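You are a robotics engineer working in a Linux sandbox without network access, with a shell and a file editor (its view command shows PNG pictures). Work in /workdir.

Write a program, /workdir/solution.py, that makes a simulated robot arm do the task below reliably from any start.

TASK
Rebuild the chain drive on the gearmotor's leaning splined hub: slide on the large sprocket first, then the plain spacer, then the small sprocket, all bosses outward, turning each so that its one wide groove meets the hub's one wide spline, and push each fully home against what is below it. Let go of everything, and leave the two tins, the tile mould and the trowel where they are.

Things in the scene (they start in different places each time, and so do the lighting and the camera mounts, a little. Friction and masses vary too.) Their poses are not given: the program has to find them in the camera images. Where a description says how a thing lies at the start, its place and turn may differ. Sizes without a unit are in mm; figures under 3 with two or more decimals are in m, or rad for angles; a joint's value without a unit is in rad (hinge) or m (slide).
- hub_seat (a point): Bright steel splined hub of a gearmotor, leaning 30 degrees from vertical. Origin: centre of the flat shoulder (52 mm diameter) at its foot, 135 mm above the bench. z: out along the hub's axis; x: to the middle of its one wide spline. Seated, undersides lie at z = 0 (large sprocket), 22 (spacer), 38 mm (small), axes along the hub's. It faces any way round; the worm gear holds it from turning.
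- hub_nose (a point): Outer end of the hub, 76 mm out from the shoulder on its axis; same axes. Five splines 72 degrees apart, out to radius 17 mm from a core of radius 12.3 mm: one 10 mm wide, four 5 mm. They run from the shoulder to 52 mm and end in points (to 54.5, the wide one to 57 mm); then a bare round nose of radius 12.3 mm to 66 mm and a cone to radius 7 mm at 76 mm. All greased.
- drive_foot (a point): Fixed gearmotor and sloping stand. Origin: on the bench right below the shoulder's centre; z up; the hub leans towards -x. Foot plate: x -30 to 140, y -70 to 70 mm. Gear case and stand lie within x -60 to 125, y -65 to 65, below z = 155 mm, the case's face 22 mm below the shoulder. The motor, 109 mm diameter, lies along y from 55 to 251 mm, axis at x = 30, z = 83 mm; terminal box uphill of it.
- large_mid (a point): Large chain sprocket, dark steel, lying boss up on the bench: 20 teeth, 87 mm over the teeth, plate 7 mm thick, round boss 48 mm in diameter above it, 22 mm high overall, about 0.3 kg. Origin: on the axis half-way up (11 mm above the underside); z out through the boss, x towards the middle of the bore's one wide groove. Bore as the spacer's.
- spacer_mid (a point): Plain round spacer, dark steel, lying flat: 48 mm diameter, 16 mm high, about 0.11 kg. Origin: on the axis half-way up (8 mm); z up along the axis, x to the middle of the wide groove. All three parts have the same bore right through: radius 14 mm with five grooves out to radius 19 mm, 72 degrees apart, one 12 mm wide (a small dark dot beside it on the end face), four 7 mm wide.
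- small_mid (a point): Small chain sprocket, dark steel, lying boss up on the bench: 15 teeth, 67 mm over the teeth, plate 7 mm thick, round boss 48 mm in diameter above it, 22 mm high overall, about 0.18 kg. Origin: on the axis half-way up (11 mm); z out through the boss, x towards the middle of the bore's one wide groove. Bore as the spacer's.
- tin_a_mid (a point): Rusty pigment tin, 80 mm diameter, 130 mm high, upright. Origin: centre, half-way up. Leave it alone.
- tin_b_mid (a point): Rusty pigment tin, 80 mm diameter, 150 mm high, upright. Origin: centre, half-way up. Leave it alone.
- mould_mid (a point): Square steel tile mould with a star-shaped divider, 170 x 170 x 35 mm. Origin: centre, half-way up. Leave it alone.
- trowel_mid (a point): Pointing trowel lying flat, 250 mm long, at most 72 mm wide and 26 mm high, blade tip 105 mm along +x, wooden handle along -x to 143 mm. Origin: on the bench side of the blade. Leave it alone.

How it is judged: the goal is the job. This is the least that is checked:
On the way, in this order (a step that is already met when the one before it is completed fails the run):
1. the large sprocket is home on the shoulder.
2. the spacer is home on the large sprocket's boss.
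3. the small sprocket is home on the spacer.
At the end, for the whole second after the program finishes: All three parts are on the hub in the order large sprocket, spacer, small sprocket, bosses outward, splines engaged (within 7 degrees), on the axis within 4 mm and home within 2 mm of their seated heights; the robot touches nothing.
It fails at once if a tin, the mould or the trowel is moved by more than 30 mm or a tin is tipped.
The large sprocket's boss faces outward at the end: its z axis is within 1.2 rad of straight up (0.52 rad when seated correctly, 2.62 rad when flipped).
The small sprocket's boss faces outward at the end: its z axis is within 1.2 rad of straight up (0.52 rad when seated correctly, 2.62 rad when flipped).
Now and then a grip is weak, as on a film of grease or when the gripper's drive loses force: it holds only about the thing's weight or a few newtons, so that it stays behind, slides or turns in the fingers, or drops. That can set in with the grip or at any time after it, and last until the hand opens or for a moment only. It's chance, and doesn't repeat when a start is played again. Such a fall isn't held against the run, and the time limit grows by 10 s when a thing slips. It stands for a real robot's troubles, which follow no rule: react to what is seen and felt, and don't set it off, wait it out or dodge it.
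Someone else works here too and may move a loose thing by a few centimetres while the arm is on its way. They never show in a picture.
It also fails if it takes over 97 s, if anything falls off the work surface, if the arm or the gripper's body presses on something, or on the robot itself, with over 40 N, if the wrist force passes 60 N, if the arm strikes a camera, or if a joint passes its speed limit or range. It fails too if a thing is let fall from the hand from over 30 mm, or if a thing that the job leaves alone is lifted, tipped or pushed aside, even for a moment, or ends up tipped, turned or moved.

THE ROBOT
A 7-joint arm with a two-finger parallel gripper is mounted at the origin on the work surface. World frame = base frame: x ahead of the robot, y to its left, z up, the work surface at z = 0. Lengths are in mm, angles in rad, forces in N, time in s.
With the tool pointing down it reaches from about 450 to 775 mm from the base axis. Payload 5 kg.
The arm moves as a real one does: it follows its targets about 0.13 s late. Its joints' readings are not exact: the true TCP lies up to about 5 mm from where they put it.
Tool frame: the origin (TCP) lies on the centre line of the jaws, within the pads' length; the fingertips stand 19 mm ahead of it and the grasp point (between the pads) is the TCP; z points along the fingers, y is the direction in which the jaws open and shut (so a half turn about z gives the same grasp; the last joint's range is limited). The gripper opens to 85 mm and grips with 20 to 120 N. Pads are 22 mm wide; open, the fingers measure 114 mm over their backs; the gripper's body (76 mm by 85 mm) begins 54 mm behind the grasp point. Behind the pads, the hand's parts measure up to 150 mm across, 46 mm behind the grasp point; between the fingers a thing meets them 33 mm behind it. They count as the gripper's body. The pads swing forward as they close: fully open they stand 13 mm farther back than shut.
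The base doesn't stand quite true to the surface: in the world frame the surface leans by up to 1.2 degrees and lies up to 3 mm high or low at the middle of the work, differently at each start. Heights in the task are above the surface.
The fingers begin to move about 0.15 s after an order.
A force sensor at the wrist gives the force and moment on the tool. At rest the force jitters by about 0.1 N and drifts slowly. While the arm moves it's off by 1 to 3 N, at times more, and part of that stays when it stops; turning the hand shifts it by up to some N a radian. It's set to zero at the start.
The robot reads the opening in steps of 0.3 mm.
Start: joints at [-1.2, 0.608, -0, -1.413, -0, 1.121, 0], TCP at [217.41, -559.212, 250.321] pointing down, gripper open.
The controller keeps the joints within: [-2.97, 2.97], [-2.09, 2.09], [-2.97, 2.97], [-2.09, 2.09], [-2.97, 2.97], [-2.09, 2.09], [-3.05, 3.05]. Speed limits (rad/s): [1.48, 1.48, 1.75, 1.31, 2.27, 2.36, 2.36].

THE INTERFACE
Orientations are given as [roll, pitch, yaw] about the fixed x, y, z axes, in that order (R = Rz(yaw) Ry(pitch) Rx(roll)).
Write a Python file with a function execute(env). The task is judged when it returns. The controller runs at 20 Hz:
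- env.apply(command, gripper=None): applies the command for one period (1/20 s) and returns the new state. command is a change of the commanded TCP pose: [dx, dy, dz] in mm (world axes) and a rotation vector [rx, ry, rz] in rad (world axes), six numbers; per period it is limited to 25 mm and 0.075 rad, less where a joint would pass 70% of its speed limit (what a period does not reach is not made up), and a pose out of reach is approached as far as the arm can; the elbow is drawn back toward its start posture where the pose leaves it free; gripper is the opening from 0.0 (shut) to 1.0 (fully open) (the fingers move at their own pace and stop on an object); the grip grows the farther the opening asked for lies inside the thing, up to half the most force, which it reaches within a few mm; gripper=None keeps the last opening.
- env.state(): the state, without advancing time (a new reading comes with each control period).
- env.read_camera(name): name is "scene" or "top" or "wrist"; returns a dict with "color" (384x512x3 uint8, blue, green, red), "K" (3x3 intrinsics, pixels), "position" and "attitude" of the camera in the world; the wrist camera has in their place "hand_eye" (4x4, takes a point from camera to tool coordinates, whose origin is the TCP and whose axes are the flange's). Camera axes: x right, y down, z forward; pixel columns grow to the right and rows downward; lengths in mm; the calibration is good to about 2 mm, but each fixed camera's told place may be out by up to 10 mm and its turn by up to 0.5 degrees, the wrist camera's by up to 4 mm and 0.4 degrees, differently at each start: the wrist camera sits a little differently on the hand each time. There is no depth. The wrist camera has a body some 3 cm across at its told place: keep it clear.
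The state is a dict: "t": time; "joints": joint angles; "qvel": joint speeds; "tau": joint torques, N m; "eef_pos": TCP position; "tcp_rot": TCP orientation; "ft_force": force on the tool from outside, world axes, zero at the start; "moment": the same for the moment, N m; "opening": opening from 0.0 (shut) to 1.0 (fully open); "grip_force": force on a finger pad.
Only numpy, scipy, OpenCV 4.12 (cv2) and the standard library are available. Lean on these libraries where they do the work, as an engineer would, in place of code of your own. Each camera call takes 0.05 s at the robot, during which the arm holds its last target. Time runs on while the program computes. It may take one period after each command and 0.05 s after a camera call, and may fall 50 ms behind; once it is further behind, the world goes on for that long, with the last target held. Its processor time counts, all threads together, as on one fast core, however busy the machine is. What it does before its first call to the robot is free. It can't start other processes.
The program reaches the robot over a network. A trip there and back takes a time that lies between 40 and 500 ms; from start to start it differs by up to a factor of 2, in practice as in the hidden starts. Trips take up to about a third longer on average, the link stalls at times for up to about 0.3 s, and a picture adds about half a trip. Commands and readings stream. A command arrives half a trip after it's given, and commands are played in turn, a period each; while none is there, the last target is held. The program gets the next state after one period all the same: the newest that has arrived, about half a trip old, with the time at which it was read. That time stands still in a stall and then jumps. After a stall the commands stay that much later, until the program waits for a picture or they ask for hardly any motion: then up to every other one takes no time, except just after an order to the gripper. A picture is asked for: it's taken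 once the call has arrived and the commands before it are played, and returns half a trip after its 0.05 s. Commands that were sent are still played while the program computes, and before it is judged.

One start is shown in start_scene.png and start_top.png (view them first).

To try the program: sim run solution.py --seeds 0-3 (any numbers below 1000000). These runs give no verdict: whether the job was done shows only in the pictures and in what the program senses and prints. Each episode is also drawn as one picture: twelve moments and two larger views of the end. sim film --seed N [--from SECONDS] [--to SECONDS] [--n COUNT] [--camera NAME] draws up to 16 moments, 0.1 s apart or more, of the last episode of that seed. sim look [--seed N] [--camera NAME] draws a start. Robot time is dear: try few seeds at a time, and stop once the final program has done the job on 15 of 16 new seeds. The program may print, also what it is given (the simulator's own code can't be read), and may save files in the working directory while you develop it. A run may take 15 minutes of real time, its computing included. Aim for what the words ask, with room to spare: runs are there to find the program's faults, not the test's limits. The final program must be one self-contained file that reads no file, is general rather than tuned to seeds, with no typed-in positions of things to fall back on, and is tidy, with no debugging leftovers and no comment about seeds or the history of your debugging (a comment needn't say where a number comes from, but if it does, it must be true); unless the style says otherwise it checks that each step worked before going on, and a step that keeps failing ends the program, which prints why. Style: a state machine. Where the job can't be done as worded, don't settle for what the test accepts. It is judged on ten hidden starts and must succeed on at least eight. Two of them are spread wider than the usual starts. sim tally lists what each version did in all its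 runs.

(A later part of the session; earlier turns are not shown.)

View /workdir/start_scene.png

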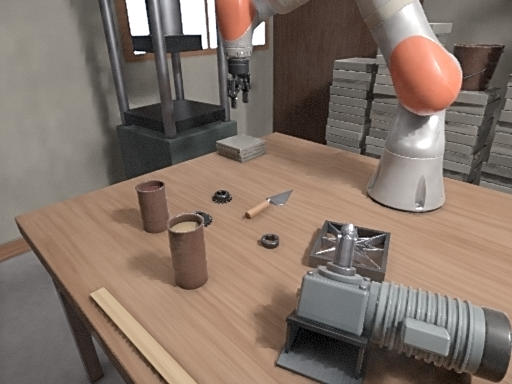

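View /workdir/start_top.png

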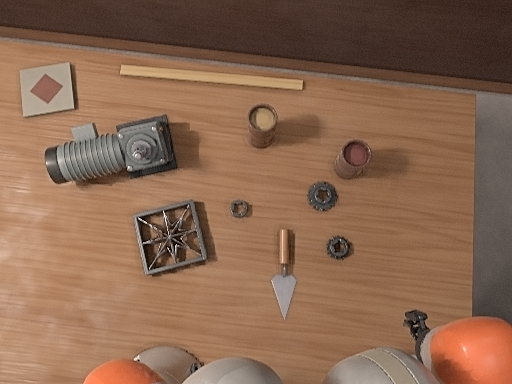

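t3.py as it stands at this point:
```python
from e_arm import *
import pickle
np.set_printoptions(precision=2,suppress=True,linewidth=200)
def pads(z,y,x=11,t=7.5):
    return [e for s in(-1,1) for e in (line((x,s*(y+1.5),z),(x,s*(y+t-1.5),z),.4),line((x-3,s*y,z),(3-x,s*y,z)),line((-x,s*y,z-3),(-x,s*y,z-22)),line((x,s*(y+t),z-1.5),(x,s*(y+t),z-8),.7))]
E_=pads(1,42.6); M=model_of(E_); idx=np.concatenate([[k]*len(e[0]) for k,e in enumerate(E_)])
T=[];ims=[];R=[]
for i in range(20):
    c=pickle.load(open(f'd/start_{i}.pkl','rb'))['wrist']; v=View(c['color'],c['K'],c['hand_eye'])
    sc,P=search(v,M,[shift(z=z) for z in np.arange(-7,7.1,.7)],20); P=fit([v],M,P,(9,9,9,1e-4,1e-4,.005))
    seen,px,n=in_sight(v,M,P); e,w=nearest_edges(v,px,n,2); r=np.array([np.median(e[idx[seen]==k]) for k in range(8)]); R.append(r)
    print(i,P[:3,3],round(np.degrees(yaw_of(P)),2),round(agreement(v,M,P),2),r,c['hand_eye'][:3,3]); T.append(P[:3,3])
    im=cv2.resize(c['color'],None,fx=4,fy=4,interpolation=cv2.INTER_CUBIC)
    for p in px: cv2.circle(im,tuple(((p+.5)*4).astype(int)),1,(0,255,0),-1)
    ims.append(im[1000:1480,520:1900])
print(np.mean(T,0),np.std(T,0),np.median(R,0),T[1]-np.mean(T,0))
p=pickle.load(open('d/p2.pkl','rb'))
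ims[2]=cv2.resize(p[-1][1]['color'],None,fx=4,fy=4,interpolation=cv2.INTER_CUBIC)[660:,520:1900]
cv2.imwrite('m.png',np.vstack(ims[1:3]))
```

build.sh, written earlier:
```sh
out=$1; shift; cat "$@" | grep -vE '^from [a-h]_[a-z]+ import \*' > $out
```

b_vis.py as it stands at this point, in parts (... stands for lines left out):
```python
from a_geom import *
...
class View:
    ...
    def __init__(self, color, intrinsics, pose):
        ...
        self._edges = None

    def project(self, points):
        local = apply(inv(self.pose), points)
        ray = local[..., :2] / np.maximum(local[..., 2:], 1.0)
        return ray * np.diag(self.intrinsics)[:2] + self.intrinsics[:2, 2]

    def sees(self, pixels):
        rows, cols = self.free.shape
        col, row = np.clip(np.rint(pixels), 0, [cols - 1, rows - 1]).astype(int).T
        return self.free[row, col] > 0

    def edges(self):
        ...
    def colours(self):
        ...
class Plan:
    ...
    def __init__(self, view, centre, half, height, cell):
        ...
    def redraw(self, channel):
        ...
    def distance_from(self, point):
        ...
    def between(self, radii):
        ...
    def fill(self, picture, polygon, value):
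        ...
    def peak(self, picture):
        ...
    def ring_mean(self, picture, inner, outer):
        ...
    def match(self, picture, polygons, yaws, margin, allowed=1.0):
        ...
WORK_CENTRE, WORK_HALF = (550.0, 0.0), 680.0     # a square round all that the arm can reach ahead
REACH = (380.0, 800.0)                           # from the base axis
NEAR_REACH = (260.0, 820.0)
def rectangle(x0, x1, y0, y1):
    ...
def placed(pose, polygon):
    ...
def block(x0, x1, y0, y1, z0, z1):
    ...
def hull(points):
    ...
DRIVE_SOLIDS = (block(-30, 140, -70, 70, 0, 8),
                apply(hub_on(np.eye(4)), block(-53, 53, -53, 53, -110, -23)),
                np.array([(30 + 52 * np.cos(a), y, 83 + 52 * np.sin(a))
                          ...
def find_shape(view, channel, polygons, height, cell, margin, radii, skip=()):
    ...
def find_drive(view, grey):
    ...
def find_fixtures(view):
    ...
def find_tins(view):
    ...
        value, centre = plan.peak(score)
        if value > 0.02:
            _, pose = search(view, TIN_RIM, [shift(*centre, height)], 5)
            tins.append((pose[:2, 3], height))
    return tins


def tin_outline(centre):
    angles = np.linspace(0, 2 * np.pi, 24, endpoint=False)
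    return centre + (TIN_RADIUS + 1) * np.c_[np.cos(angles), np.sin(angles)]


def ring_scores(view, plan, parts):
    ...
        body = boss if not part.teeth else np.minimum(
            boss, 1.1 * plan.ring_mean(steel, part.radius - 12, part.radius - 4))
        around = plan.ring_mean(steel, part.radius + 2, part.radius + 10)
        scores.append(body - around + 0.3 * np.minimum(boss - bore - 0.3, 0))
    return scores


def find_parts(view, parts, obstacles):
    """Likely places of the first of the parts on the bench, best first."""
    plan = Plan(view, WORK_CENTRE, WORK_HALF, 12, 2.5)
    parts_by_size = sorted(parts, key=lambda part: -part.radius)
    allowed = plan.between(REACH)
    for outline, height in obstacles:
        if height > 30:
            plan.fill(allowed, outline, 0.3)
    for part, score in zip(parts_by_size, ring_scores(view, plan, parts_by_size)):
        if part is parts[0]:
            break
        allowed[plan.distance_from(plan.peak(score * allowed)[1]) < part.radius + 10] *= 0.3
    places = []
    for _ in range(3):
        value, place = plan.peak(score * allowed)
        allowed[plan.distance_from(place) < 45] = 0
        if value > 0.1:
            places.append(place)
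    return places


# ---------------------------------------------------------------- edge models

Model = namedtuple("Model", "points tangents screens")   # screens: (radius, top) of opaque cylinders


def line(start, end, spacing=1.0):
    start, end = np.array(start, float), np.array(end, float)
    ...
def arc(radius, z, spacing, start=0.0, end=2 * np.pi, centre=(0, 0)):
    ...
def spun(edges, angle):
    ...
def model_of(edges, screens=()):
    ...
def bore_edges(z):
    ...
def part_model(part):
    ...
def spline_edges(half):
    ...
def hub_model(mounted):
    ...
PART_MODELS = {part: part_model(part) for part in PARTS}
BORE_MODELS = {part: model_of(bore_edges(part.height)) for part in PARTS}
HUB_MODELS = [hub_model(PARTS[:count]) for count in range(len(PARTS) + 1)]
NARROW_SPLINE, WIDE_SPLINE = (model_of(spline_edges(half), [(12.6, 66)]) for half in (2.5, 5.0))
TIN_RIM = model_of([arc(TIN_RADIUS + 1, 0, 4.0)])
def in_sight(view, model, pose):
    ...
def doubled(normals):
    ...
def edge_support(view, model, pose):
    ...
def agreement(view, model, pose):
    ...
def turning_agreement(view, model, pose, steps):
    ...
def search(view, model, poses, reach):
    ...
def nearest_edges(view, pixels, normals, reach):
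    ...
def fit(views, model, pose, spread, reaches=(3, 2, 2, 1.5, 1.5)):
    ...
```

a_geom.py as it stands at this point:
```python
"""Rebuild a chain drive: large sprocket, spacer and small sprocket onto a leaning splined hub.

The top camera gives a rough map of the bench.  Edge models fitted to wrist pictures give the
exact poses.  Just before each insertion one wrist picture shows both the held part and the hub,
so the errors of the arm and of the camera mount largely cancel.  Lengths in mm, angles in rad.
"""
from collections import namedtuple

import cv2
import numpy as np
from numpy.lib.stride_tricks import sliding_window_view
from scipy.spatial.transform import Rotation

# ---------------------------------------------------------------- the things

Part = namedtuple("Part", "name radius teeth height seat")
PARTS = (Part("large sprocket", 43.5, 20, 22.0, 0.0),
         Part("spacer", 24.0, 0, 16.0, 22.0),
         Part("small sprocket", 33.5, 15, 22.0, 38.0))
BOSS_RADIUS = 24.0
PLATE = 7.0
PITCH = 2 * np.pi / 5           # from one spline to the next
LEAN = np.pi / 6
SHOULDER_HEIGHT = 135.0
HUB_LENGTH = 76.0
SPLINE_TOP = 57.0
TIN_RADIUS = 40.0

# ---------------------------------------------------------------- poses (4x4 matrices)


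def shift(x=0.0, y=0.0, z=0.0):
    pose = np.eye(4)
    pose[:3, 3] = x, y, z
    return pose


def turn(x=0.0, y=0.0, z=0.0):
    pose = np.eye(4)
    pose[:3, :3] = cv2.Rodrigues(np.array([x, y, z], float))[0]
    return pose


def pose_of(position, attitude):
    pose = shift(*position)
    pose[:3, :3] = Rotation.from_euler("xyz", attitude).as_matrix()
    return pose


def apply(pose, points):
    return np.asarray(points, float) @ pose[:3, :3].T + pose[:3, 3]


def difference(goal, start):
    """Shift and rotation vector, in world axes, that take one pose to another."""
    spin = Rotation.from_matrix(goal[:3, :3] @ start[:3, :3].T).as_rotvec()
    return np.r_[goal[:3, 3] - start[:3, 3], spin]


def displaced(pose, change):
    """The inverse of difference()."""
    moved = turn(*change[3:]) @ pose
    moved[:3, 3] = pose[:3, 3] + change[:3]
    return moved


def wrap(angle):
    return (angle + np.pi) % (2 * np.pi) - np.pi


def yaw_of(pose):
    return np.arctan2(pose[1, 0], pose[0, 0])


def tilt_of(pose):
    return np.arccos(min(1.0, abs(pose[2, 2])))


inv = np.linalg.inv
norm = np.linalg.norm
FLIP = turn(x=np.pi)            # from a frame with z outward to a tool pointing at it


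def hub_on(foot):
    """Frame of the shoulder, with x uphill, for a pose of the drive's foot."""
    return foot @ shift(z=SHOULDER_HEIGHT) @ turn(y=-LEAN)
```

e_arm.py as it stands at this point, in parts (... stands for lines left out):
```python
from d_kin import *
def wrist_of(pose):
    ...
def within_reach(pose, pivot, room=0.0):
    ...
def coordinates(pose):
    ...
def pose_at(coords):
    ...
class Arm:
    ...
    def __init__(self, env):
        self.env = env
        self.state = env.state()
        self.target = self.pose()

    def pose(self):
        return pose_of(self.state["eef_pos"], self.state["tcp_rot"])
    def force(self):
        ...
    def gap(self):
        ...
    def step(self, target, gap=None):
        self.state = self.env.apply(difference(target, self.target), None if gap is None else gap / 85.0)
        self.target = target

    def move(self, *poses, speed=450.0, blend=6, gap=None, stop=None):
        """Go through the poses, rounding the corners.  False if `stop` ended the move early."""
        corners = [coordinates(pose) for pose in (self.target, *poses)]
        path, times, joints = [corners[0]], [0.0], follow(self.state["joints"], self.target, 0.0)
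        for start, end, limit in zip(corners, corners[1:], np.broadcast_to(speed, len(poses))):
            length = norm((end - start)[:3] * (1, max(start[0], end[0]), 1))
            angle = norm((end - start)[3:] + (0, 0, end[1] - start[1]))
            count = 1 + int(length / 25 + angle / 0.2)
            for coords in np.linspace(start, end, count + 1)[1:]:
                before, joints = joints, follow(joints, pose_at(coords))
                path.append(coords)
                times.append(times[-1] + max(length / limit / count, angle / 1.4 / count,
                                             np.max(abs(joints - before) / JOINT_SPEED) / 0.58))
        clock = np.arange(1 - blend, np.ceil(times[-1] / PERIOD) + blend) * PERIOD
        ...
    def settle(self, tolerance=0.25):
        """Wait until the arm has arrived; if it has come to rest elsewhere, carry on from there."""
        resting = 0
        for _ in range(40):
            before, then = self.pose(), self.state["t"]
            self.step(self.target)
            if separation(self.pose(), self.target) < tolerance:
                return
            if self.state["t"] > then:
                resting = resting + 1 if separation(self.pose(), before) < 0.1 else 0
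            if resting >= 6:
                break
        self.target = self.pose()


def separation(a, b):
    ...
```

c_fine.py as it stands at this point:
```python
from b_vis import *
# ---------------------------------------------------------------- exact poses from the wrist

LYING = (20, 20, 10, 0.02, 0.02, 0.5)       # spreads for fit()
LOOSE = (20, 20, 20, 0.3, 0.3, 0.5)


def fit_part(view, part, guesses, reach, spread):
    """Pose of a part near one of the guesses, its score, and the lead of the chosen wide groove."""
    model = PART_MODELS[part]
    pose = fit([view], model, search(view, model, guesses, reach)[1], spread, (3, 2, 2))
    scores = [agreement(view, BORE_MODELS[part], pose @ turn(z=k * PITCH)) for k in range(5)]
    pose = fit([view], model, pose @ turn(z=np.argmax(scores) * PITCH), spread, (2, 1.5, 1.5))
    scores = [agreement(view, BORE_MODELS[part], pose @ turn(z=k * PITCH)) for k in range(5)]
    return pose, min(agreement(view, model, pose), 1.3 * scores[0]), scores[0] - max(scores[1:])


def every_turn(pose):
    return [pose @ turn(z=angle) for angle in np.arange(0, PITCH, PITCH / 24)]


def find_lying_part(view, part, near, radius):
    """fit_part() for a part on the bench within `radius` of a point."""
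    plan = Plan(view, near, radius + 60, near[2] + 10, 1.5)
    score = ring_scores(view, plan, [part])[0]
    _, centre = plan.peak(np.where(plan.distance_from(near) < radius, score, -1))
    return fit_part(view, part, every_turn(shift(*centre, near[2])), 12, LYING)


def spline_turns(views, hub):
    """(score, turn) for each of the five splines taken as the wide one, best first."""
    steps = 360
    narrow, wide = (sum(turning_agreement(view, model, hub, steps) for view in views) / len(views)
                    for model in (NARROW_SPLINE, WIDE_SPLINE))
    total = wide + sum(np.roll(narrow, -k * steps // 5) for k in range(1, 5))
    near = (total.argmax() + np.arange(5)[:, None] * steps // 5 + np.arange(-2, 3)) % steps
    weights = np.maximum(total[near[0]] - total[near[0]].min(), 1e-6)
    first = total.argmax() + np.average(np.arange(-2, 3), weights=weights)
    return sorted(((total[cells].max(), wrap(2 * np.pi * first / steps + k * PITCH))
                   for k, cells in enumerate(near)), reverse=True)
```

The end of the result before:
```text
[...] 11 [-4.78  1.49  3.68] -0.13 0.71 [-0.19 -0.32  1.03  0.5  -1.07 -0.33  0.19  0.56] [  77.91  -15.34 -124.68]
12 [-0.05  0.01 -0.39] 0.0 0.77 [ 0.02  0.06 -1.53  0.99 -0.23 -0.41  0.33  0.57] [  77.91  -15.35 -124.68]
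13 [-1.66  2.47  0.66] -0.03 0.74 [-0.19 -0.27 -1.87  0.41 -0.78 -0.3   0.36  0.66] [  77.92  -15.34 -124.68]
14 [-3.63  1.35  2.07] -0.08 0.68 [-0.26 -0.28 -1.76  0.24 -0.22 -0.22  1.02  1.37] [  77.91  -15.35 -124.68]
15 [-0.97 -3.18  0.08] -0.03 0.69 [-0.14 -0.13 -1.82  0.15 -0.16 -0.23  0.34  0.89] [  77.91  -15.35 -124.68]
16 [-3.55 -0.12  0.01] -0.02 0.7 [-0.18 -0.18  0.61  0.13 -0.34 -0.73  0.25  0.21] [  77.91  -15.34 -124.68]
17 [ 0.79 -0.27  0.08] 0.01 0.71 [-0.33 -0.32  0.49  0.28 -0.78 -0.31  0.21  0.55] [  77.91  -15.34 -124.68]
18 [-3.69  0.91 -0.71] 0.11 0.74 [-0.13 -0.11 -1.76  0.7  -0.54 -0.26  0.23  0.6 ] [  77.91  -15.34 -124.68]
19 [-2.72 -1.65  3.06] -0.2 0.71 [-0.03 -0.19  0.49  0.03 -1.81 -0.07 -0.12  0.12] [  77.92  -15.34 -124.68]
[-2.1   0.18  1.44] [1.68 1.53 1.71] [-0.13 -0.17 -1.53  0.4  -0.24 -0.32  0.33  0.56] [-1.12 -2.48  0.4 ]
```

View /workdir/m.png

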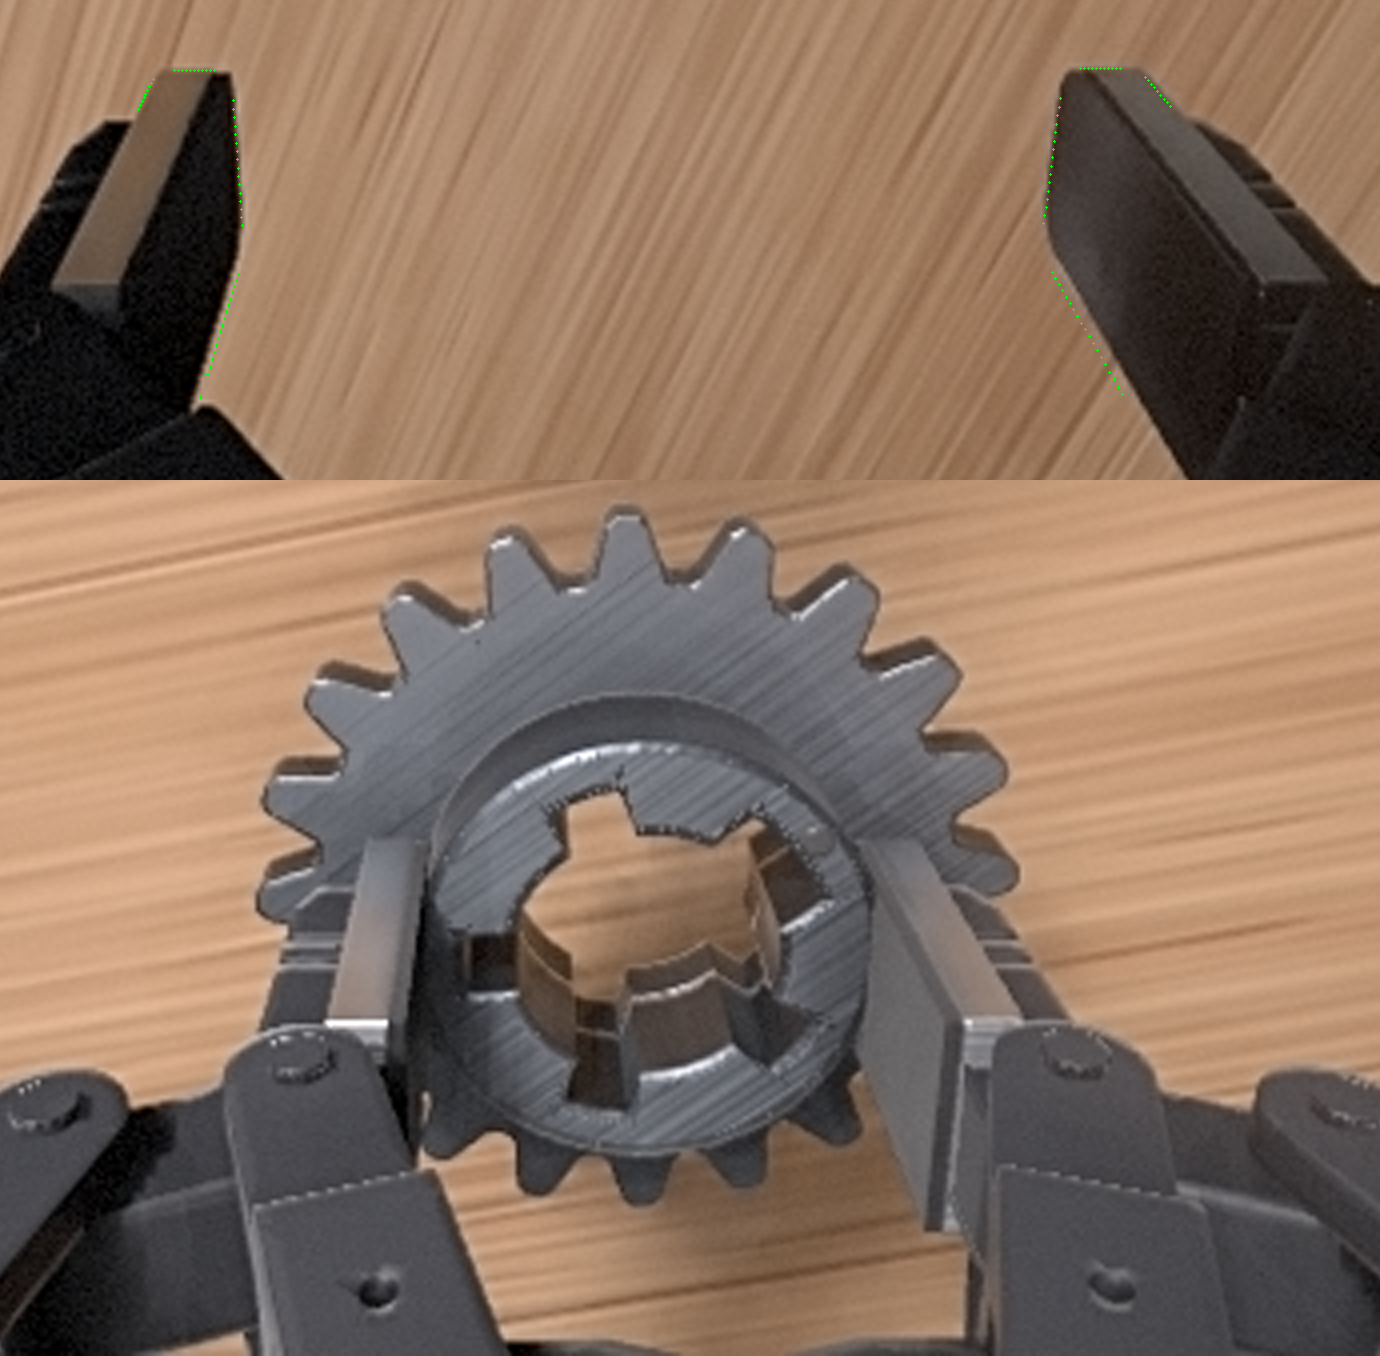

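```bash
cd /workdir; cat > t3.py <<'E'
from e_arm import *
import pickle
np.set_printoptions(precision=2,suppress=True,linewidth=200)
def pads(z,y,xf,t,x=11):
    return [e for s in(-1,1) for e in (line((x,s*(y+2),z),(x,s*(y+t-1.5),z),.3),line((x-4,s*y,z),(3-xf,s*y,z)),line((-xf,s*y,z-3),(-xf,s*y,z-22)),line((x,s*(y+t),z-1.5),(x,s*(y+t),z-8),.7))]
V=[]
for i in range(20):
    c=pickle.load(open(f'd/start_{i}.pkl','rb'))['wrist']; V.append(View(c['color'],c['K'],c['hand_eye']))
for xf,t in((9.5,7.5),(9,7.2),(8.5,7.2),(8,7.2),(8.5,6.9)):
  E_=pads(2,42.6,xf,t); M=model_of(E_); idx=np.concatenate([[k]*len(e[0]) for k,e in enumerate(E_)])
  T=[];R=[];A=[]
  for v in V:
    sc,P=search(v,M,[shift(z=z) for z in np.arange(-7,7.1,.7)],20); P=fit([v],M,P,(9,9,9,1e-4,1e-4,.005))
    seen,px,n=in_sight(v,M,P); e,w=nearest_edges(v,px,n,2); r=np.array([np.median(e[idx[seen]==k]) for k in range(8)]); R.append(r); T.append(P[:3,3]); A.append(agreement(v,M,P))
  print(xf,t,np.mean(T,0),np.std(T,0),np.median(R,0),T[1],np.mean(A),min(A),norm(T-np.mean(T,0),axis=1))
E
python3 t3.py
```

```text
9.5 7.5 [-1.79  0.12  0.02] [1.72 1.54 1.78] [ 0.09  0.2  -0.39  1.17 -0.06 -0.27  0.17 -0.05] [-2.58 -2.26 -0.22] 0.8172615724166141 0.7419891181634176 [2.51 2.52 2.99 1.93 3.74 4.51 3.35 1.39 1.38 2.09 4.67 3.06 2.76 2.35 1.7  3.83 2.06 3.31 2.54 2.59]
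9 7.2 [-2.04  0.1   0.37] [1.6  1.53 1.69] [ 0.03  0.09 -0.13  0.18 -0.25 -0.4   0.13  1.22] [-2.94 -2.34  0.46] 0.8454439954977928 0.7639816240807443 [2.24 2.6  2.8  1.39 4.25 4.37 2.57 1.13 1.3  1.94 3.35 3.54 2.54 2.48 1.69 3.82 2.05 3.4  2.77 2.36]
8.5 7.2 [-2.39  0.07  0.8 ] [1.63 1.52 1.72] [-0.08 -0.08  0.1  -0.12 -0.08 -0.05  0.05  1.81] [-3.28 -2.38  0.93] 0.8394297141787815 0.8004622692711076 [2.07 2.61 2.69 1.15 4.39 4.35 2.67 1.09 1.27 1.99 3.74 3.42 2.62 2.59 1.7  3.84 2.06 3.51 2.88 2.21]
8 7.2 [-2.62  0.06  1.07] [1.64 1.53 1.72] [-0.17 -0.17  0.35 -0.32  0.2   0.24 -0.22 -0.51] [-3.5  -2.38  1.16] 0.8236256241221243 0.7883386659614935 [2.08 2.59 2.71 1.17 4.35 4.37 2.73 1.09 1.26 2.01 3.79 3.44 2.69 2.6  1.67 3.86 2.05 3.5  2.89 2.24]
8.5 6.9 [-2.36  0.06  0.77] [1.62 1.52 1.72] [-0.08 -0.04  0.13 -0.78 -0.14 -0.05  0.04 -0.24] [-3.24 -2.39  0.87] 0.8243395643483463 0.7862329922263305 [2.03 2.6  2.67 1.2  4.41 4.35 2.67 1.09 1.25 2.   3.74 3.34 2.62 2.6  1.72 3.78 2.06 3.49 2.89 2.24]
```

```bash
cd /workdir; cat > f_hand.py <<'E'
from e_arm import *
# ---------------------------------------------------------------- the hand

OPEN_GAP = 66.0
FIRM_GAP = 45.8                 # about 35 N on a boss
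LIGHT_GAP = 47.6                # about 8 N: a part that strikes something slips before harm is done
PALM_ROOM = 49.5                # how far behind the TCP the hub's nose may come
TRAVEL_HEIGHT = 200.0
# Footprints (x0, x1, y0, y1) in the tool frame and how far behind the TCP each begins:
# fingertips, fingers, links, knuckles, body, camera, flange.
HAND_SHAPE = (((-12, 12, -42, 42), -16), ((-15, 15, -49, 49), -5), ((-20, 20, -62, 62), 15),
              ((-20, 20, -75, 75), 32), ((-38, 38, -43, 43), 52), ((0, 97, -34, 4), 100),
              ((-58, 58, -58, 58), 145))
PAD_MODEL = model_of([edge for s in (-1, 1) for edge in (
    line((9.1, s * 44.6, 3), (9.1, s * 48.2, 3), 0.3), line((5, s * 42.6, 3), (-7.6, s * 42.6, 3)),
    line((-10.6, s * 42.6, 0), (-10.6, s * 42.6, -19)), line((9.1, s * 49.7, 1.5), (9.1, s * 49.7, -5)))])


def camera_mount(shot):
    """The wrist camera's pose on the hand, corrected by where it sees the fully open pads."""
    view = View(shot["color"], shot["K"], shot["hand_eye"])
    _, pads = search(view, PAD_MODEL, [shift(z=z) for z in np.arange(-6, 6.1, 0.75)], 18)
    pads = fit([view], PAD_MODEL, pads, (9, 9, 9, 1e-4, 1e-4, 1e-4))
    if agreement(view, PAD_MODEL, pads) < 0.55 or norm(pads[:3, 3]) > 7:
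        return shot["hand_eye"]
    return inv(pads) @ shot["hand_eye"]


def hide_fingers(view, gap):
    for side in (-1, 1):
        inner = side * (gap / 2 - 1)
        for solid in (block(-12, 12, inner, inner + side * 10, -35, 17 - 13 * (gap / 85) ** 3),
                      block(-12, 12, inner, inner + side * 18, -35, 0),
                      block(-20, 20, inner, side * 75, -60, -17)):
            view.hide(apply(view.tool, solid))


def rims(part):
    """Points that enclose a part."""
    return np.vstack([arc(part.radius + 1, z, 8.0)[0] for z in (0, PLATE)]
                     + [arc(BOSS_RADIUS + 1, part.height, 8.0)[0]])


def grip_height(part):
    """Height of the TCP above the underside of the gripped part."""
    return max(part.height + 3.0, HUB_LENGTH - PALM_ROOM - part.seat)


def upright(point, twist):
    """The tool pointing straight down at a point."""
    return shift(*point) @ turn(z=np.arctan2(point[1], point[0]) + twist) @ FLIP


def skyline(obstacles):
    """Points along the top edges of the obstacles."""
    return np.vstack([line((*a, height), (*b, height), 5.0)[0] for outline, height in obstacles
                      for a, b in zip(outline, np.roll(outline, 1, axis=0))])


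def clearance(tool, tops):
    """Least sideways distance from the upright hand to whatever reaches up beside it."""
    x, y, z = apply(inv(tool), tops).T
    least = 100.0
    for (x0, x1, y0, y1), behind in HAND_SHAPE:
        dx, dy = np.maximum(x0 - x, x - x1), np.maximum(y0 - y, y - y1)
        distance = np.where((dx > 0) & (dy > 0), np.hypot(dx, dy), np.maximum(dx, dy))
        least = distance[-z > behind - 3].min(initial=least)
    return least


def neutral_twist(tool):
    """The twist at which, for this place and lean of the tool, the last joint is mid-range."""
    start, end = coordinates(kinematics(HOME)[0]), coordinates(tool) * (1, 1, 1, 1, 1, 0)
    joints = HOME
    for coords in np.linspace(start, end, 16):
        joints = follow(joints, pose_at(coords), 0.6)
    return joints[6]


E
python3 - <<'E'
s=open('b_vis.py').read()
s=s.replace("    def sees(self","""    def hide(self, solid):
        \"\"\"Ignore from now on what lies behind a convex solid.\"\"\"
        cv2.fillConvexPoly(self.free, np.rint(hull(self.project(solid))).astype(np.int32), 0)
        self._edges = None

    def sees(self""")
open('b_vis.py','w').write(s)
E
cat > g_job.py <<'E'
from f_hand import *
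# ---------------------------------------------------------------- the job

GOOD_FIT = 0.33                 # least agreement for a model to count as found
CLEAR_GROOVE = 0.04             # least lead of the wide groove over the other four
ABOVE_NOSE = HUB_LENGTH + 9     # heights of a part's underside on the hub
ON_NOSE = SPLINE_TOP + 3
ENGAGED = 50.0
HOME_TOLERANCE = 1.8
MAX_VISITS = 6                  # to any one state for any one part


class JobFailed(Exception):
    pass


class Job:
    """State machine: each state is a method that returns the next state, or None at the end.

    survey > inspect_hub, then for each part: seek > look > approach > grasp > carry > aim >
    enter > slide > release > check.  lost, put_back and regrip recover from slips.
    """

    def __init__(self, env):
        self.env, self.arm = env, Arm(env)
        self.done = 0               # parts mounted so far
        self.visits = Counter()
        self.trouble = ""           # what last went wrong
        self.mount = None           # wrist camera in the tool frame
        self.fixtures, self.tins, self.others = [], [], []      # obstacles in the top camera's map
        self.map_error = np.zeros(2)
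        self.hub = None
        self.splines = []           # turns at which the wide spline may lie, likeliest first
        self.places = []            # where the part may lie
        self.lying = None           # the part on the bench
        self.twist = 0.0            # of the planned grasp
        self.held = None            # the part in the tool frame
        self.stranded = None        # the part, let go of on the hub, in the hub's frame
        self.unloaded = np.zeros(3)     # wrist force without contact
        self.jams = 0
        self.pressed = False        # the part has been felt to bottom

    @property
    def part(self):
        return PARTS[self.done]

    def run(self):
        state = self.survey
        while state:
            self.visits[state.__name__] += 1
            if self.visits[state.__name__] > MAX_VISITS:
                raise JobFailed(f"'{state.__name__}' keeps failing for the {self.part.name}: {self.trouble}")
            state = state()

    def retry(self, state, trouble):
        self.trouble = trouble
        print(f"{self.arm.state['t']:.1f} s, {self.part.name}: {trouble}")
        return state

    # -- sensing

    def top_view(self):
        shot = self.env.read_camera("top")
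        return View(shot["color"], shot["K"], pose_of(shot["position"], shot["attitude"]))

    def wrist_view(self):
        self.arm.settle(1.0)
        shot = self.env.read_camera("wrist")
        self.arm.state = self.env.state()
        view = View(shot["color"], shot["K"], self.arm.pose() @ self.mount)
        view.tool = self.arm.pose()
        hide_fingers(view, self.arm.gap())
        return view

    def refit_hub(self, view, mounted):
        """Measure the hub again from the arm's present posture."""
        model = HUB_MODELS[mounted]
        _, hub = search(view, model, [self.hub @ shift(z=z) for z in (-3, 0, 3)], 12)
        hub = fit([view], model, hub, (5, 5, 5, 0.003, 0.003, 0.005))
        found = agreement(view, model, hub) > GOOD_FIT
        if found:
            self.hub = hub
        return found

    def refit_held(self, view):
        """Measure the part in the fingers: first where it should be, then slid, turned or tipped."""
        expected = view.tool @ self.held
        pads = view.tool @ shift(z=8)
        level = view.tool @ shift(z=grip_height(self.part)) @ FLIP
        slipped = (pose for tip in (0, -0.25, 0.25, -0.5, 0.5) for drop in (0, 6) for pose in
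                   every_turn(pads @ turn(y=tip) @ inv(pads) @ level @ shift(z=-drop)))
        for guesses, reach, least in (([expected], 8, 1.3 * GOOD_FIT), (slipped, 22, GOOD_FIT)):
            pose, score, lead = fit_part(view, self.part, [expected, *guesses], reach, LOOSE)
            if score > least and lead > CLEAR_GROOVE:
                self.held = inv(view.tool) @ pose
                return True
        return False

    def find_on_hub(self, view):
        """The part's pose in the hub's frame, or None if it is not on the hub."""
        aligned = [self.on_hub(z) for z in np.arange(self.part.seat, ON_NOSE, 3.0)]
        askew = (pose for z in (53, 57, 66) for pose in every_turn(self.on_hub(z)))
        for guesses in (aligned, askew):
            pose, score, _ = fit_part(view, self.part, list(guesses), 5, (3, 3, 5, 0.02, 0.02, 0.2))
            pose = inv(self.hub) @ pose
            if score > 0.8 * GOOD_FIT and norm(pose[:2, 3]) < 5:
                return pose
        return None

    def empty(self):
        return self.arm.state["grip_force"] < 0.5 and self.arm.gap() < self.arm.gap_order + 0.3

    # -- planning

    def on_hub(self, height):
        return self.hub @ turn(z=self.splines[0]) @ shift(z=height)

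    def tool_for(self, pose, room=0.0):
        """The tool pose that brings the held part to a pose."""
        return within_reach(pose @ inv(self.held), apply(pose, (0, 0, self.part.height / 3)), room)

    def height(self, tool):
        """Height of the held part's underside above the shoulder."""
        return (inv(self.hub) @ tool @ self.held)[2, 3]

    def travel(self, goal, **options):
        """Rise, cross above the tins and the hub, and come down on the goal."""
        ends = (self.arm.target, goal)
        for extra in range(0, 100, 10):
            rise, cross = (shift(z=max(0, TRAVEL_HEIGHT - end[2, 3]) + extra) @ end for end in ends)
            way = apply(inv(self.hub), [pose_at(coords)[:3, 3] for coords in
                                        np.linspace(coordinates(rise), coordinates(cross), 16)])
            if not np.any((norm(way[:, :2], axis=1) < 80) & (way[:, 2] < HUB_LENGTH + 45)):
                break
        return self.arm.move(rise, cross, goal, **options)

    def obstacle_tops(self):
        obstacles = self.fixtures + self.others + [(circle(c, TIN_RADIUS), h) for c, h in self.tins]
        return skyline(obstacles) + (*self.map_error, self.lying[2, 3])

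    def grasp_pose(self, twist, above=0.0):
        point = apply(self.lying, (0, 0, self.part.height))
        tool = upright(point + (0, 0, grip_height(self.part) - self.part.height + above), twist)
        return within_reach(tool, tool[:3, 3])

    def plan_grasp(self):
        """Choose the twist that keeps the hand clear here and the last joint in range at the hub."""
        tops, now = self.obstacle_tops(), coordinates(self.arm.target)[5]
        neutral = neutral_twist(self.hub @ shift(z=60) @ FLIP)
        options = []
        for twist in np.arange(-2.9, 2.91, 0.1):
            tool = self.grasp_pose(twist)
            room = clearance(tool, tops)
            later = coordinates(self.on_hub(ON_NOSE) @ inv(self.lying) @ tool)[5]
            strain = (max(0, abs(later - neutral) - 2.2) + max(0, abs(later) - 2.6)
                      + 0.3 * max(0, abs(twist) - 2.6))
            turning = abs(twist - now) + max(0, abs(later - twist) - 1.5) + 0.3 * abs(later)
            options.append((turning + 12 * strain + 0.05 * max(0, 25 - room) ** 2, twist, room))
        return min(options)[1:]

    # -- states

    def survey(self):
        self.mount = camera_mount(self.env.read_camera("wrist"))
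        view = self.top_view()
        foot, self.fixtures = find_fixtures(view)
        self.tins = find_tins(view)
        if foot is None:
            return self.retry(self.survey, "the gearmotor is not to be seen from above")
        self.hub = hub_on(foot)
        return self.inspect_hub

    def inspect_hub(self):
        """Look straight down the hub's axis, where all five splines show round the nose."""
        def viewpoint(distance):
            tool = self.hub @ shift(z=distance) @ turn(z=-np.pi / 2) @ FLIP @ shift(*-self.mount[:3, 3])
            return within_reach(tool, apply(tool, self.mount[:3, 3]), 6)

        model, views = HUB_MODELS[0], []
        self.travel(viewpoint(225))
        view = self.wrist_view()
        guesses = [displaced(self.hub, np.array([0, 0, z, 0, 0, yaw]))
                   for z in (-9, 0, 9) for yaw in np.arange(-0.12, 0.121, 0.03)]
        hub = fit([view], model, search(view, model, guesses, 55)[1], LOOSE, (4, 3, 3, 2, 2, 1.5))
        if agreement(view, model, hub) < GOOD_FIT or abs(tilt_of(hub) - LEAN) > 0.06:
            return self.retry(self.inspect_hub, "the hub is not recognised from close by")
        self.hub = hub
        for distance in (210, 185, 235):
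            self.arm.move(viewpoint(distance), blend=4)
            view = self.wrist_view()
            if self.refit_hub(view, 0):
                view.pose = inv(self.hub) @ view.pose
                views.append(view)
                ranking = spline_turns(views, np.eye(4))
                if ranking[0][0] - ranking[1][0] > 0.45 / len(views) ** 2:
                    self.splines = [angle for _, angle in ranking]
                    return self.seek
        return self.retry(self.inspect_hub, "the wide spline cannot be told from the others")

    def seek(self):
        """With the arm out of the way, find the part and its neighbours from above."""
        view = self.top_view()
        tins = find_tins(view)
        if len(tins) >= len(self.tins):
            self.tins = tins
        obstacles = self.fixtures + [(circle(c, TIN_RADIUS), h) for c, h in self.tins]
        places = find_parts(view, PARTS[self.done:], obstacles)
        self.places = places.pop(self.part)
        self.others = [(circle(found[0], part.radius), part.height) for part, found in places.items() if found]
        return self.look if self.places else self.retry(self.stand_aside, "not to be seen on the bench")

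    def stand_aside(self):
        bearing = np.arctan2(self.hub[1, 3], self.hub[0, 3]) + 0.3
        self.travel(pose_at((560, bearing, 270, 0, 0, coordinates(self.arm.target)[5])), gap=OPEN_GAP)
        return self.seek

    def look(self):
        """From travelling height, make sure of the part and find its wide groove."""
        place = self.places.pop(0)
        near = np.r_[place + self.map_error, 0]
        twist = coordinates(self.arm.target)[5]
        twist -= np.clip(twist, -1.3, 1.3) * min(1, norm(self.arm.target[:2, 3] - near[:2]) / 250)
        self.travel(upright(near + (0, 0, TRAVEL_HEIGHT), twist) @ shift(x=-20), gap=OPEN_GAP)
        view = self.wrist_view()
        for radius in (30, 80, 150):
            pose, score, _ = find_lying_part(view, self.part, near, radius)
            if score > GOOD_FIT:
                break
        else:
            return self.retry(self.look if self.places else self.stand_aside, "not where it was expected")
        if norm(pose[:2, 3] - place) < 20 and not self.visits["grasp"]:
            self.map_error = pose[:2, 3] - place
        self.lying = pose
        return self.approach

    def approach(self):
        """Stop with the fingertips just above the part and measure it again."""
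        self.twist, room = self.plan_grasp()
        if room < 0:
            raise JobFailed(f"there is no room for the hand round the {self.part.name}")
        self.travel(self.grasp_pose(self.twist, 28), gap=OPEN_GAP)
        return self.grasp

    def grasp(self):
        view, planned = self.wrist_view(), self.lying
        for radius in (15, 70):
            pose, score, lead = find_lying_part(view, self.part, planned[:3, 3], radius)
            if score > GOOD_FIT and lead > CLEAR_GROOVE:
                break
        else:
            self.places = [planned[:2, 3] - self.map_error]
            return self.retry(self.look, "no longer under the hand")
        self.lying = pose
        tool = self.grasp_pose(self.twist)
        turned = abs(wrap(yaw_of(pose) - yaw_of(planned))) > 0.3
        if turned or norm(pose[:2, 3] - planned[:2, 3]) > 6:
            if turned or clearance(tool, self.obstacle_tops()) < 15:
                return self.retry(self.approach, "it has moved and needs another grasp")
            self.arm.move(shift(z=28) @ tool, speed=200)
            return self.retry(self.grasp, "it has moved")
        unloaded = self.arm.force()
        if not self.arm.move(shift(z=16) @ tool, tool, speed=(100, 45), blend=3,
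                             stop=lambda: norm(self.arm.force() - unloaded) > 8):
            self.arm.move(shift(z=28) @ tool, blend=1)
            return self.retry(self.grasp, "the fingers met something on the way down")
        for gap in (56, 52, 50, 49, 48, 47.2, 46.5, FIRM_GAP):
            self.arm.step(tool, gap)
        if not self.arm.wait_for(lambda: self.arm.state["grip_force"] > 20, 0.9) or self.arm.gap() > 50:
            self.arm.open(OPEN_GAP)
            self.arm.move(shift(z=28) @ tool)
            return self.retry(self.grasp, "no firm grip")
        self.held = inv(tool) @ self.lying
        self.held[1, 3] = 0
        return self.carry

    def carry(self):
        """Bring the part beside the hub's nose, so that the camera sees both."""
        tool = self.on_hub(ABOVE_NOSE + 2) @ inv(self.held) @ shift(-62, 12)
        if self.travel(within_reach(tool, apply(self.hub, (0, 0, HUB_LENGTH)), 5), stop=self.empty):
            return self.aim
        return self.retry(self.lost, "slipped out of the fingers")

    def aim(self):
        view = self.wrist_view()
        if self.empty():
            return self.retry(self.lost, "slipped out of the fingers")
        if not self.refit_held(view):
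            return self.retry(self.put_back, "not recognised in the fingers")
        if tilt_of(self.held) > 0.14 or self.held[2, 3] > grip_height(self.part) + 6:
            return self.retry(self.put_back, "it has slipped too far in the fingers")
        view.hide(apply(view.tool @ self.held, rims(self.part)))
        self.refit_hub(view, self.done)
        if not self.arm.move(self.tool_for(self.on_hub(ABOVE_NOSE), 1), speed=200, blend=4, stop=self.empty):
            return self.retry(self.lost, "slipped out of the fingers")
        return self.enter

    def enter(self):
        """Lower the part, lightly held, over the bare nose."""
        self.arm.step(self.arm.target, LIGHT_GAP)
        self.arm.settle(0.6)
        self.unloaded = self.arm.force()
        outcome = self.advance(((ON_NOSE, 30.0),))
        if outcome == "empty":
            return self.retry(self.release, "slipped out of the fingers over the hub")
        if outcome == "contact":
            self.arm.move(self.tool_for(self.on_hub(ABOVE_NOSE + 5)), speed=60, gap=FIRM_GAP)
            return self.retry(self.carry, "it struck the hub's nose")
        return self.slide

    def slide(self):
        """Line up the grooves, feel the way onto the splines, slide down and press home."""
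        seat = self.part.seat
        self.refit_held(self.wrist_view())
        nudge = (0.0, 0.0, 0.07, -0.07)[self.jams]
        if self.height(self.arm.target) > ENGAGED and not self.empty():
            self.arm.move(self.tool_for(self.on_hub(ON_NOSE) @ turn(z=nudge)), speed=30, blend=2)
        outcome = self.advance(((55.5, 25.0), (ENGAGED + 1, 6.0), (seat + 2, 40.0), (seat - 2.5, 2.5)), nudge)
        height = self.height(self.arm.pose())
        if outcome != "contact":
            return self.retry(self.release, "slipped in the fingers on the hub")
        if height < seat + HOME_TOLERANCE:
            self.pressed = self.press()
            return self.release
        if height < ENGAGED:
            return self.retry(self.release, f"stopped {height - seat:.1f} mm short of home")
        self.jams += 1
        self.arm.move(self.tool_for(self.on_hub(ON_NOSE + 2) @ turn(z=nudge)), speed=40, blend=2)
        if self.jams < 4:
            return self.retry(self.slide, "it caught on the ends of the splines")
        if self.done or len(self.splines) == 1:
            raise JobFailed(f"the {self.part.name} does not go onto the splines")
        self.jams, self.splines = 0, self.splines[1:]
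        return self.retry(self.slide, "trying the next likeliest spline as the wide one")

    def release(self):
        self.arm.open(OPEN_GAP)
        tool = self.arm.target
        rise = HUB_LENGTH + 30 - apply(inv(self.hub), tool[:3, 3])[2]
        way = [shift(*self.hub[:3, 2] * rise * share) @ tool for share in (0.33, 0.67, 1)]
        self.arm.move(*(within_reach(pose, pose[:3, 3], 2) for pose in way), speed=200, blend=4)
        return self.check

    def check(self):
        """See where the part sits now that the hand has let go."""
        view = self.wrist_view()
        self.refit_hub(view, self.done + 1)
        view.hide(apply(self.hub, np.vstack([arc(13, z, 4.0)[0] for z in (62, HUB_LENGTH)])))
        self.stranded = self.find_on_hub(view)
        pressed, self.pressed = self.pressed, False
        if self.stranded is None and not pressed:
            return self.retry(self.stand_aside, "it is not on the hub")
        if self.stranded is not None:
            short = self.stranded[2, 3] - self.part.seat
            if short > HOME_TOLERANCE or not pressed:
                return self.retry(self.regrip, f"seen {short:.1f} mm from home, pushing it again")
        print(f"{self.arm.state['t']:.1f} s, {self.part.name}: home")
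        self.done, self.jams = self.done + 1, 0
        self.visits.clear()
        return self.seek if self.done < len(PARTS) else None

    def regrip(self):
        """Take hold again of a part that is on the hub."""
        roll = yaw_of(inv(self.hub) @ self.arm.target)
        height = max(self.stranded[2, 3], self.part.seat) + grip_height(self.part) + 1
        way = [self.hub @ shift(z=z) @ turn(z=roll) @ FLIP for z in np.linspace(HUB_LENGTH + 28, height, 4)]
        self.arm.move(*(within_reach(pose, pose[:3, 3]) for pose in way), speed=(150, 150, 150, 50), blend=3)
        self.arm.settle(0.6)
        self.unloaded = self.arm.force()
        for gap in (56, 52, 50, 49, 48.5, 48, 47.7, LIGHT_GAP - 0.2):
            self.arm.step(self.arm.target, gap)
        if not self.arm.wait_for(lambda: self.arm.state["grip_force"] > 5, 0.9):
            return self.retry(self.release, "no grip on the hub")
        self.held = inv(self.arm.target) @ self.hub @ self.stranded
        self.arm.move(shift(*self.hub[:3, 2] * 2) @ self.arm.target, speed=20, blend=2)
        return self.slide

    def put_back(self):
        """Set a badly held part down where it came from."""
        self.twist = coordinates(self.grasp_pose(self.twist))[5]
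        if not self.travel(self.grasp_pose(self.twist, 40), stop=self.empty):
            return self.retry(self.lost, "slipped out of the fingers")
        self.arm.step(self.arm.target, LIGHT_GAP)
        drop, speed = 38.0, 15.0
        if self.refit_held(self.wrist_view()):
            lowest = apply(self.arm.target @ self.held, rims(self.part))[:, 2].min()
            drop, speed = min(drop, lowest - self.lying[2, 3] - 2), 50.0
        unloaded = self.arm.force()
        if not self.arm.move(shift(z=-drop) @ self.arm.target, speed=speed, blend=2,
                             stop=lambda: norm(self.arm.force() - unloaded) > 5):
            self.arm.step(self.arm.pose())
        self.arm.open(OPEN_GAP)
        self.arm.move(self.grasp_pose(self.twist, 28))
        return self.grasp

    def lost(self):
        """Look for a dropped part below where the hand is."""
        dropped = self.arm.pose()[:2, 3]
        self.arm.settle(5.0)
        if norm(dropped - self.hub[:2, 3]) < 130:
            self.travel(self.tool_for(self.on_hub(ABOVE_NOSE), 2), gap=OPEN_GAP)
            return self.check
        self.places = [dropped - self.map_error]
        return self.look

    # -- guarded motion along the hub

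    def load(self):
        """Contact force in the hub's frame."""
        return self.hub[:3, :3].T @ (self.arm.force() - self.unloaded)

    def advance(self, stages, nudge=0.0):
        """Lower the part through stages of (height, speed), giving way to sideways forces.
        Returns "arrived", "contact" or "empty"."""
        height, aside = self.height(self.arm.target), np.zeros(2)

        def tool():
            return self.tool_for(shift(*self.hub[:3, :2] @ aside) @ self.on_hub(height) @ turn(z=nudge))

        for _ in range(300):
            load, reached = self.load(), self.height(self.arm.pose())
            if self.empty():
                return "empty"
            if load[2] > 6 or norm(load[:2]) > 20:
                height = max(height, reached)
                self.arm.step(tool())
                return "contact"
            if reached < stages[-1][0] + 0.8 and height <= stages[-1][0]:
                return "arrived"
            end, speed = next((stage for stage in stages if height > stage[0]), stages[-1])
            if reached - height < 0.3 + 0.35 * speed:      # the order never runs far ahead of the arm
                height = max(end, height - speed * PERIOD)
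            aside = np.clip(aside + 0.008 * (load[:2] - np.clip(load[:2], -2, 2)), -4, 4)
            self.arm.step(tool())
        return "contact"

    def press(self):
        """Push the part against what is below it.  True if it bears the push."""
        for _ in range(30):
            if self.load()[2] > 8:
                return True
            lag = self.height(self.arm.pose()) - self.height(self.arm.target)
            self.arm.step(shift(*self.hub[:3, 2] * (-0.06 if lag < 0.7 else 0)) @ self.arm.target)
        return False


def execute(env):
    cv2.setNumThreads(1)
    try:
        Job(env).run()
        print("All three parts are home.")
    except JobFailed as failure:
        print(f"Stopped: {failure}")
E
python3 - <<'E'
s=open('a_geom.py').read().replace("import namedtuple","import Counter, namedtuple"); open('a_geom.py','w').write(s)
s=open('b_vis.py').read()
s=s.replace("def tin_outline(centre):","def circle(centre, radius):").replace("centre + (TIN_RADIUS + 1) * np.c_","centre + radius * np.c_")
a=s.index('def find_parts'); b=s.index('# ---------------------------------------------------------------- edge models')
s=s[:a]+'''def find_parts(view, parts, obstacles):
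    """For each part its likely places on the bench, best first."""
    plan = Plan(view, WORK_CENTRE, WORK_HALF, 12, 2.5)
    parts = sorted(parts, key=lambda part: -part.radius)
    vacant = plan.between(REACH)
    for outline, height in obstacles:
        if height > 30:
            plan.fill(vacant, outline, 0.4)
    places = {part: [] for part in parts}
    for part, score in zip(parts, ring_scores(view, plan, parts)):
        score *= vacant
        for _ in range(3):
            value, place = plan.peak(score)
            score[plan.distance_from(place) < 45] = 0
            if value > 0.08:
                places[part].append(place)
        if places[part]:
            vacant[plan.distance_from(places[part][0]) < part.radius + 10] *= 0.3
    return places


'''+s[b:]
open('b_vis.py','w').write(s)
s=open('e_arm.py').read()
s=s.replace("""        self.target = self.pose()

    def pose""","""        self.target = self.pose()
        self.gap_order = self.gap()

    def pose""")
s=s.replace("""        self.target = target

""","""        self.target = target
        if gap is not None:
            self.gap_order = gap

    def wait_for(self, condition, seconds):
        for _ in range(round(seconds / PERIOD)):
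            if condition():
                return True
            self.step(self.target)
        return condition()

    def open(self, gap):
        self.step(self.target, gap)
        self.wait_for(lambda: self.gap() > 2 * BOSS_RADIUS + 2, 1.5)

""")
open('e_arm.py','w').write(s)
E
cat > h_dbg.py <<'E'


# ---- development wrapper
import pickle, hashlib
_execute=execute
def execute(env):
    np.set_printoptions(precision=2,suppress=True,linewidth=200)
    rec={'pics':[],'log':[],'txt':[]}; cur=['',None]
    def say(*a): rec['txt'].append('%.2f '%env.state()['t']+' '.join(str(x) for x in a))
    class E:
        def state(s): return env.state()
        def apply(s,c,g=None):
            st=env.apply(c,g); rec['log'].append((cur[0],c,g,st)); return st
        def read_camera(s,n):
            c=env.read_camera(n); j=cur[1]; rec['pics'].append((cur[0],n,c,env.state(),dict(done=j.done,hub=j.hub,held=j.held,mount=j.mount,splines=j.splines,lying=j.lying))); return c
    def wrapstate(n):
        f=getattr(Job,n)
        def g(self):
            cur[:]=n,self; say('==',n,self.done); return f(self)
        g.__name__=n; setattr(Job,n,g)
    for n in 'survey inspect_hub seek stand_aside look approach grasp carry aim enter slide release check regrip put_back lost'.split(): wrapstate(n)
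    def hook(o,n,fn):
        f=o[n] if isinstance(o,dict) else getattr(o,n)
        def g(*a,**k):
            old=cur[1].hub; r=f(*a,**k); say('  ',n,*fn(r,a,old)); return r
        o.__setitem__(n,g) if isinstance(o,dict) else setattr(o,n,g)
    G=globals(); P=lambda p:None if p is None else np.r_[p[:3,3],np.degrees([*p[:2,2],yaw_of(p)])]
    hook(G,'fit_part',lambda r,a,o:(P(r[0]),'sc %.2f lead %.2f'%r[1:]))
    hook(G,'spline_turns',lambda r,a,o:(np.array(r)[:2].ravel(),))
    hook(Job,'refit_hub',lambda r,a,o:(r,P(inv(o)@a[0].hub),'%.2f'%agreement(a[1],HUB_MODELS[a[2]],a[0].hub)))
    hook(Job,'refit_held',lambda r,a,o:(r,P(a[0].held),'grip %.1f'%a[0].arm.state['grip_force']))
    hook(Job,'find_on_hub',lambda r,a,o:(P(None if r is None else r@turn(z=-a[0].splines[0])),))
    hook(Job,'plan_grasp',lambda r,a,o:(np.array(r),a[0].map_error))
    for n in('advance','press'): hook(Job,n,lambda r,a,o:(r,'h %.2f'%a[0].height(a[0].arm.pose()),a[0].load(),a[0].arm.state['joints']))
    try: _execute(E())
    finally:
        tag=hashlib.md5([p for p in rec['pics'] if p[1]=='top'][0][2]['position'].tobytes()).hexdigest()[:6]
        print('TAG',tag); pickle.dump(rec,open('d/r_%s.pkl'%tag,'wb'))
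E
cat > go.sh <<'E'
sh build.sh solution.py a_geom.py b_vis.py c_fine.py d_kin.py e_arm.py f_hand.py g_job.py
cat solution.py h_dbg.py > dev.py
sim run dev.py --seeds $1 > o.txt
python3 - <<'F'
import re,os,pickle
for l in open('o.txt'):
    m=re.match(r'seed (\d+):',l)
    if m: s=m[1]
    if 'TAG' in l:
        os.rename('d/r_%s.pkl'%l.split()[-1],f'd/run_{s}.pkl'); open(f'd/run_{s}.txt','w').write('\n'.join(pickle.load(open(f'd/run_{s}.pkl','rb'))['txt'])+'\n')
    elif 'printed:' not in l: print(re.sub(r'\(forces.*limit\)','',l),end='')
F
E
sh go.sh 1; cat d/run_1.txt
```

```text
seed 1: ran (36.08 s, 1.83 s of it while the program computed)
  peaks : {'wrist_N': 15.37, 'joint_speed': 0.58}
    16.0 s, large sprocket: stopped 2.6 mm short of home
    17.4 s, large sprocket: it is not on the hub
    20.4 s, large sprocket: not where it was expected
    23.4 s, large sprocket: not where it was expected
    27.0 s, large sprocket: not where it was expected
    31.1 s, large sprocket: not where it was expected
    34.6 s, large sprocket: not where it was expected
    Stopped: 'look' keeps failing for the large sprocket: not where it was expected
seed 1 drawn, picture: /workdir/pics/film_26_1.png
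1 run
0.00 == survey 0
0.82 == inspect_hub 0
4.84    refit_hub True [ 0.03 -0.14  0.05  0.    0.01  0.01] 0.68
4.84    spline_turns [ 2.21 -1.16  1.54 -2.42]
4.84 == seek 0
5.18 == look 0
7.01    fit_part [ 553.05 -126.95    5.85    0.82    0.26  -63.19] sc 0.54 lead 0.15
7.01 == approach 0
7.06    plan_grasp [-0.2  84.77] [13.05 -9.45]
7.81 == grasp 0
8.23    fit_part [ 552.98 -127.09    4.05    0.56   -0.34  -63.46] sc 0.63 lead 0.22
9.43 == carry 0
10.78 == aim 0
11.25    fit_part [526.44 163.1  183.53 -22.22 -13.97 -38.95] sc 0.56 lead 0.19
11.25    refit_held True [-0.44  0.02 26.2   1.5  -0.13 39.05] grip 31.3
11.25    refit_hub True [-0.63 -0.44 -0.21  0.    0.04  0.07] 0.67
11.76 == enter 0
13.11    advance arrived h 60.68 [ 0.06  0.45 -0.54] [-0.01  0.47  0.28 -1.9   0.12  0.26  0.07]
13.11 == slide 0
13.34    fit_part [592.7  179.81 188.77 -23.88 -14.65 -39.27] sc 0.50 lead 0.14
13.34    refit_held True [-0.3   0.02 25.48  1.95  0.   39.16] grip 6.5
16.04    advance contact h 2.58 [-1.79  1.57 17.67] [ 0.06  0.61  0.23 -1.85  0.11  0.17  0.07]
16.04 == release 0
16.89 == check 0
17.38    refit_hub True [-0.23 -0.13  0.39 -0.    0.03  0.02] 0.57
17.38    fit_part [616.86 194.08 137.25 -24.42 -13.96 -40.28] sc 0.24 lead 0.05
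17.43    fit_part [596.84 181.42 184.13 -23.56 -14.83  -7.07] sc 0.06 lead 0.03
17.43    find_on_hub None
17.43 == stand_aside 0
18.47 == seek 0
18.83 == look 0
20.44    fit_part [147.21 480.52   4.49   0.27  -0.47  68.6 ] sc 0.02 lead 0.02
20.50    fit_part [102.58 544.5    1.18   0.98   0.07   2.58] sc 0.05 lead 0.02
20.50    fit_part [ 90.61 556.93   9.12   0.2   -0.22 -37.99] sc 0.04 lead 0.01
20.50 == look 0
23.38    fit_part [ 283.31 -266.12   -1.04    0.41   -0.01  -54.09] sc 0.03 lead 0.00
23.38    fit_part [ 283.58 -266.07   -0.27    0.89   -0.11   35.86] sc 0.01 lead 0.00
23.47    fit_part [ 283.31 -266.12   -1.04    0.41   -0.01  -54.09] sc 0.03 lead 0.00
23.47 == look 0
26.96    fit_part [676.6  411.08  -3.37   0.18   0.09 -98.21] sc 0.03 lead 0.00
27.02    fit_part [725.51 464.52  -1.5   -0.21  -0.04  17.31] sc 0.05 lead 0.01
27.02    fit_part [519.1  412.67  -4.21  -0.31  -0.24  36.46] sc 0.01 lead 0.01
27.02 == stand_aside 0
28.32 == seek 0
28.70 == look 0
31.12    fit_part [ 284.34 -266.48    2.56    0.32   -0.57   35.69] sc 0.02 lead 0.00
31.18    fit_part [ 284.75 -265.97    3.39    0.32    0.     36.06] sc 0.03 lead 0.00
31.18    fit_part [ 284.34 -266.48    2.56    0.32   -0.57   35.69] sc 0.02 lead 0.00
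31.18 == look 0
34.62    fit_part [679.29 393.71  -3.46   0.06  -0.19  68.06] sc 0.02 lead 0.02
34.67    fit_part [725.29 464.83  -7.23   0.21   0.53  15.79] sc 0.05 lead 0.01
34.67    fit_part [525.   412.62   4.04   0.38  -0.27  89.52] sc 0.05 lead -0.02
```

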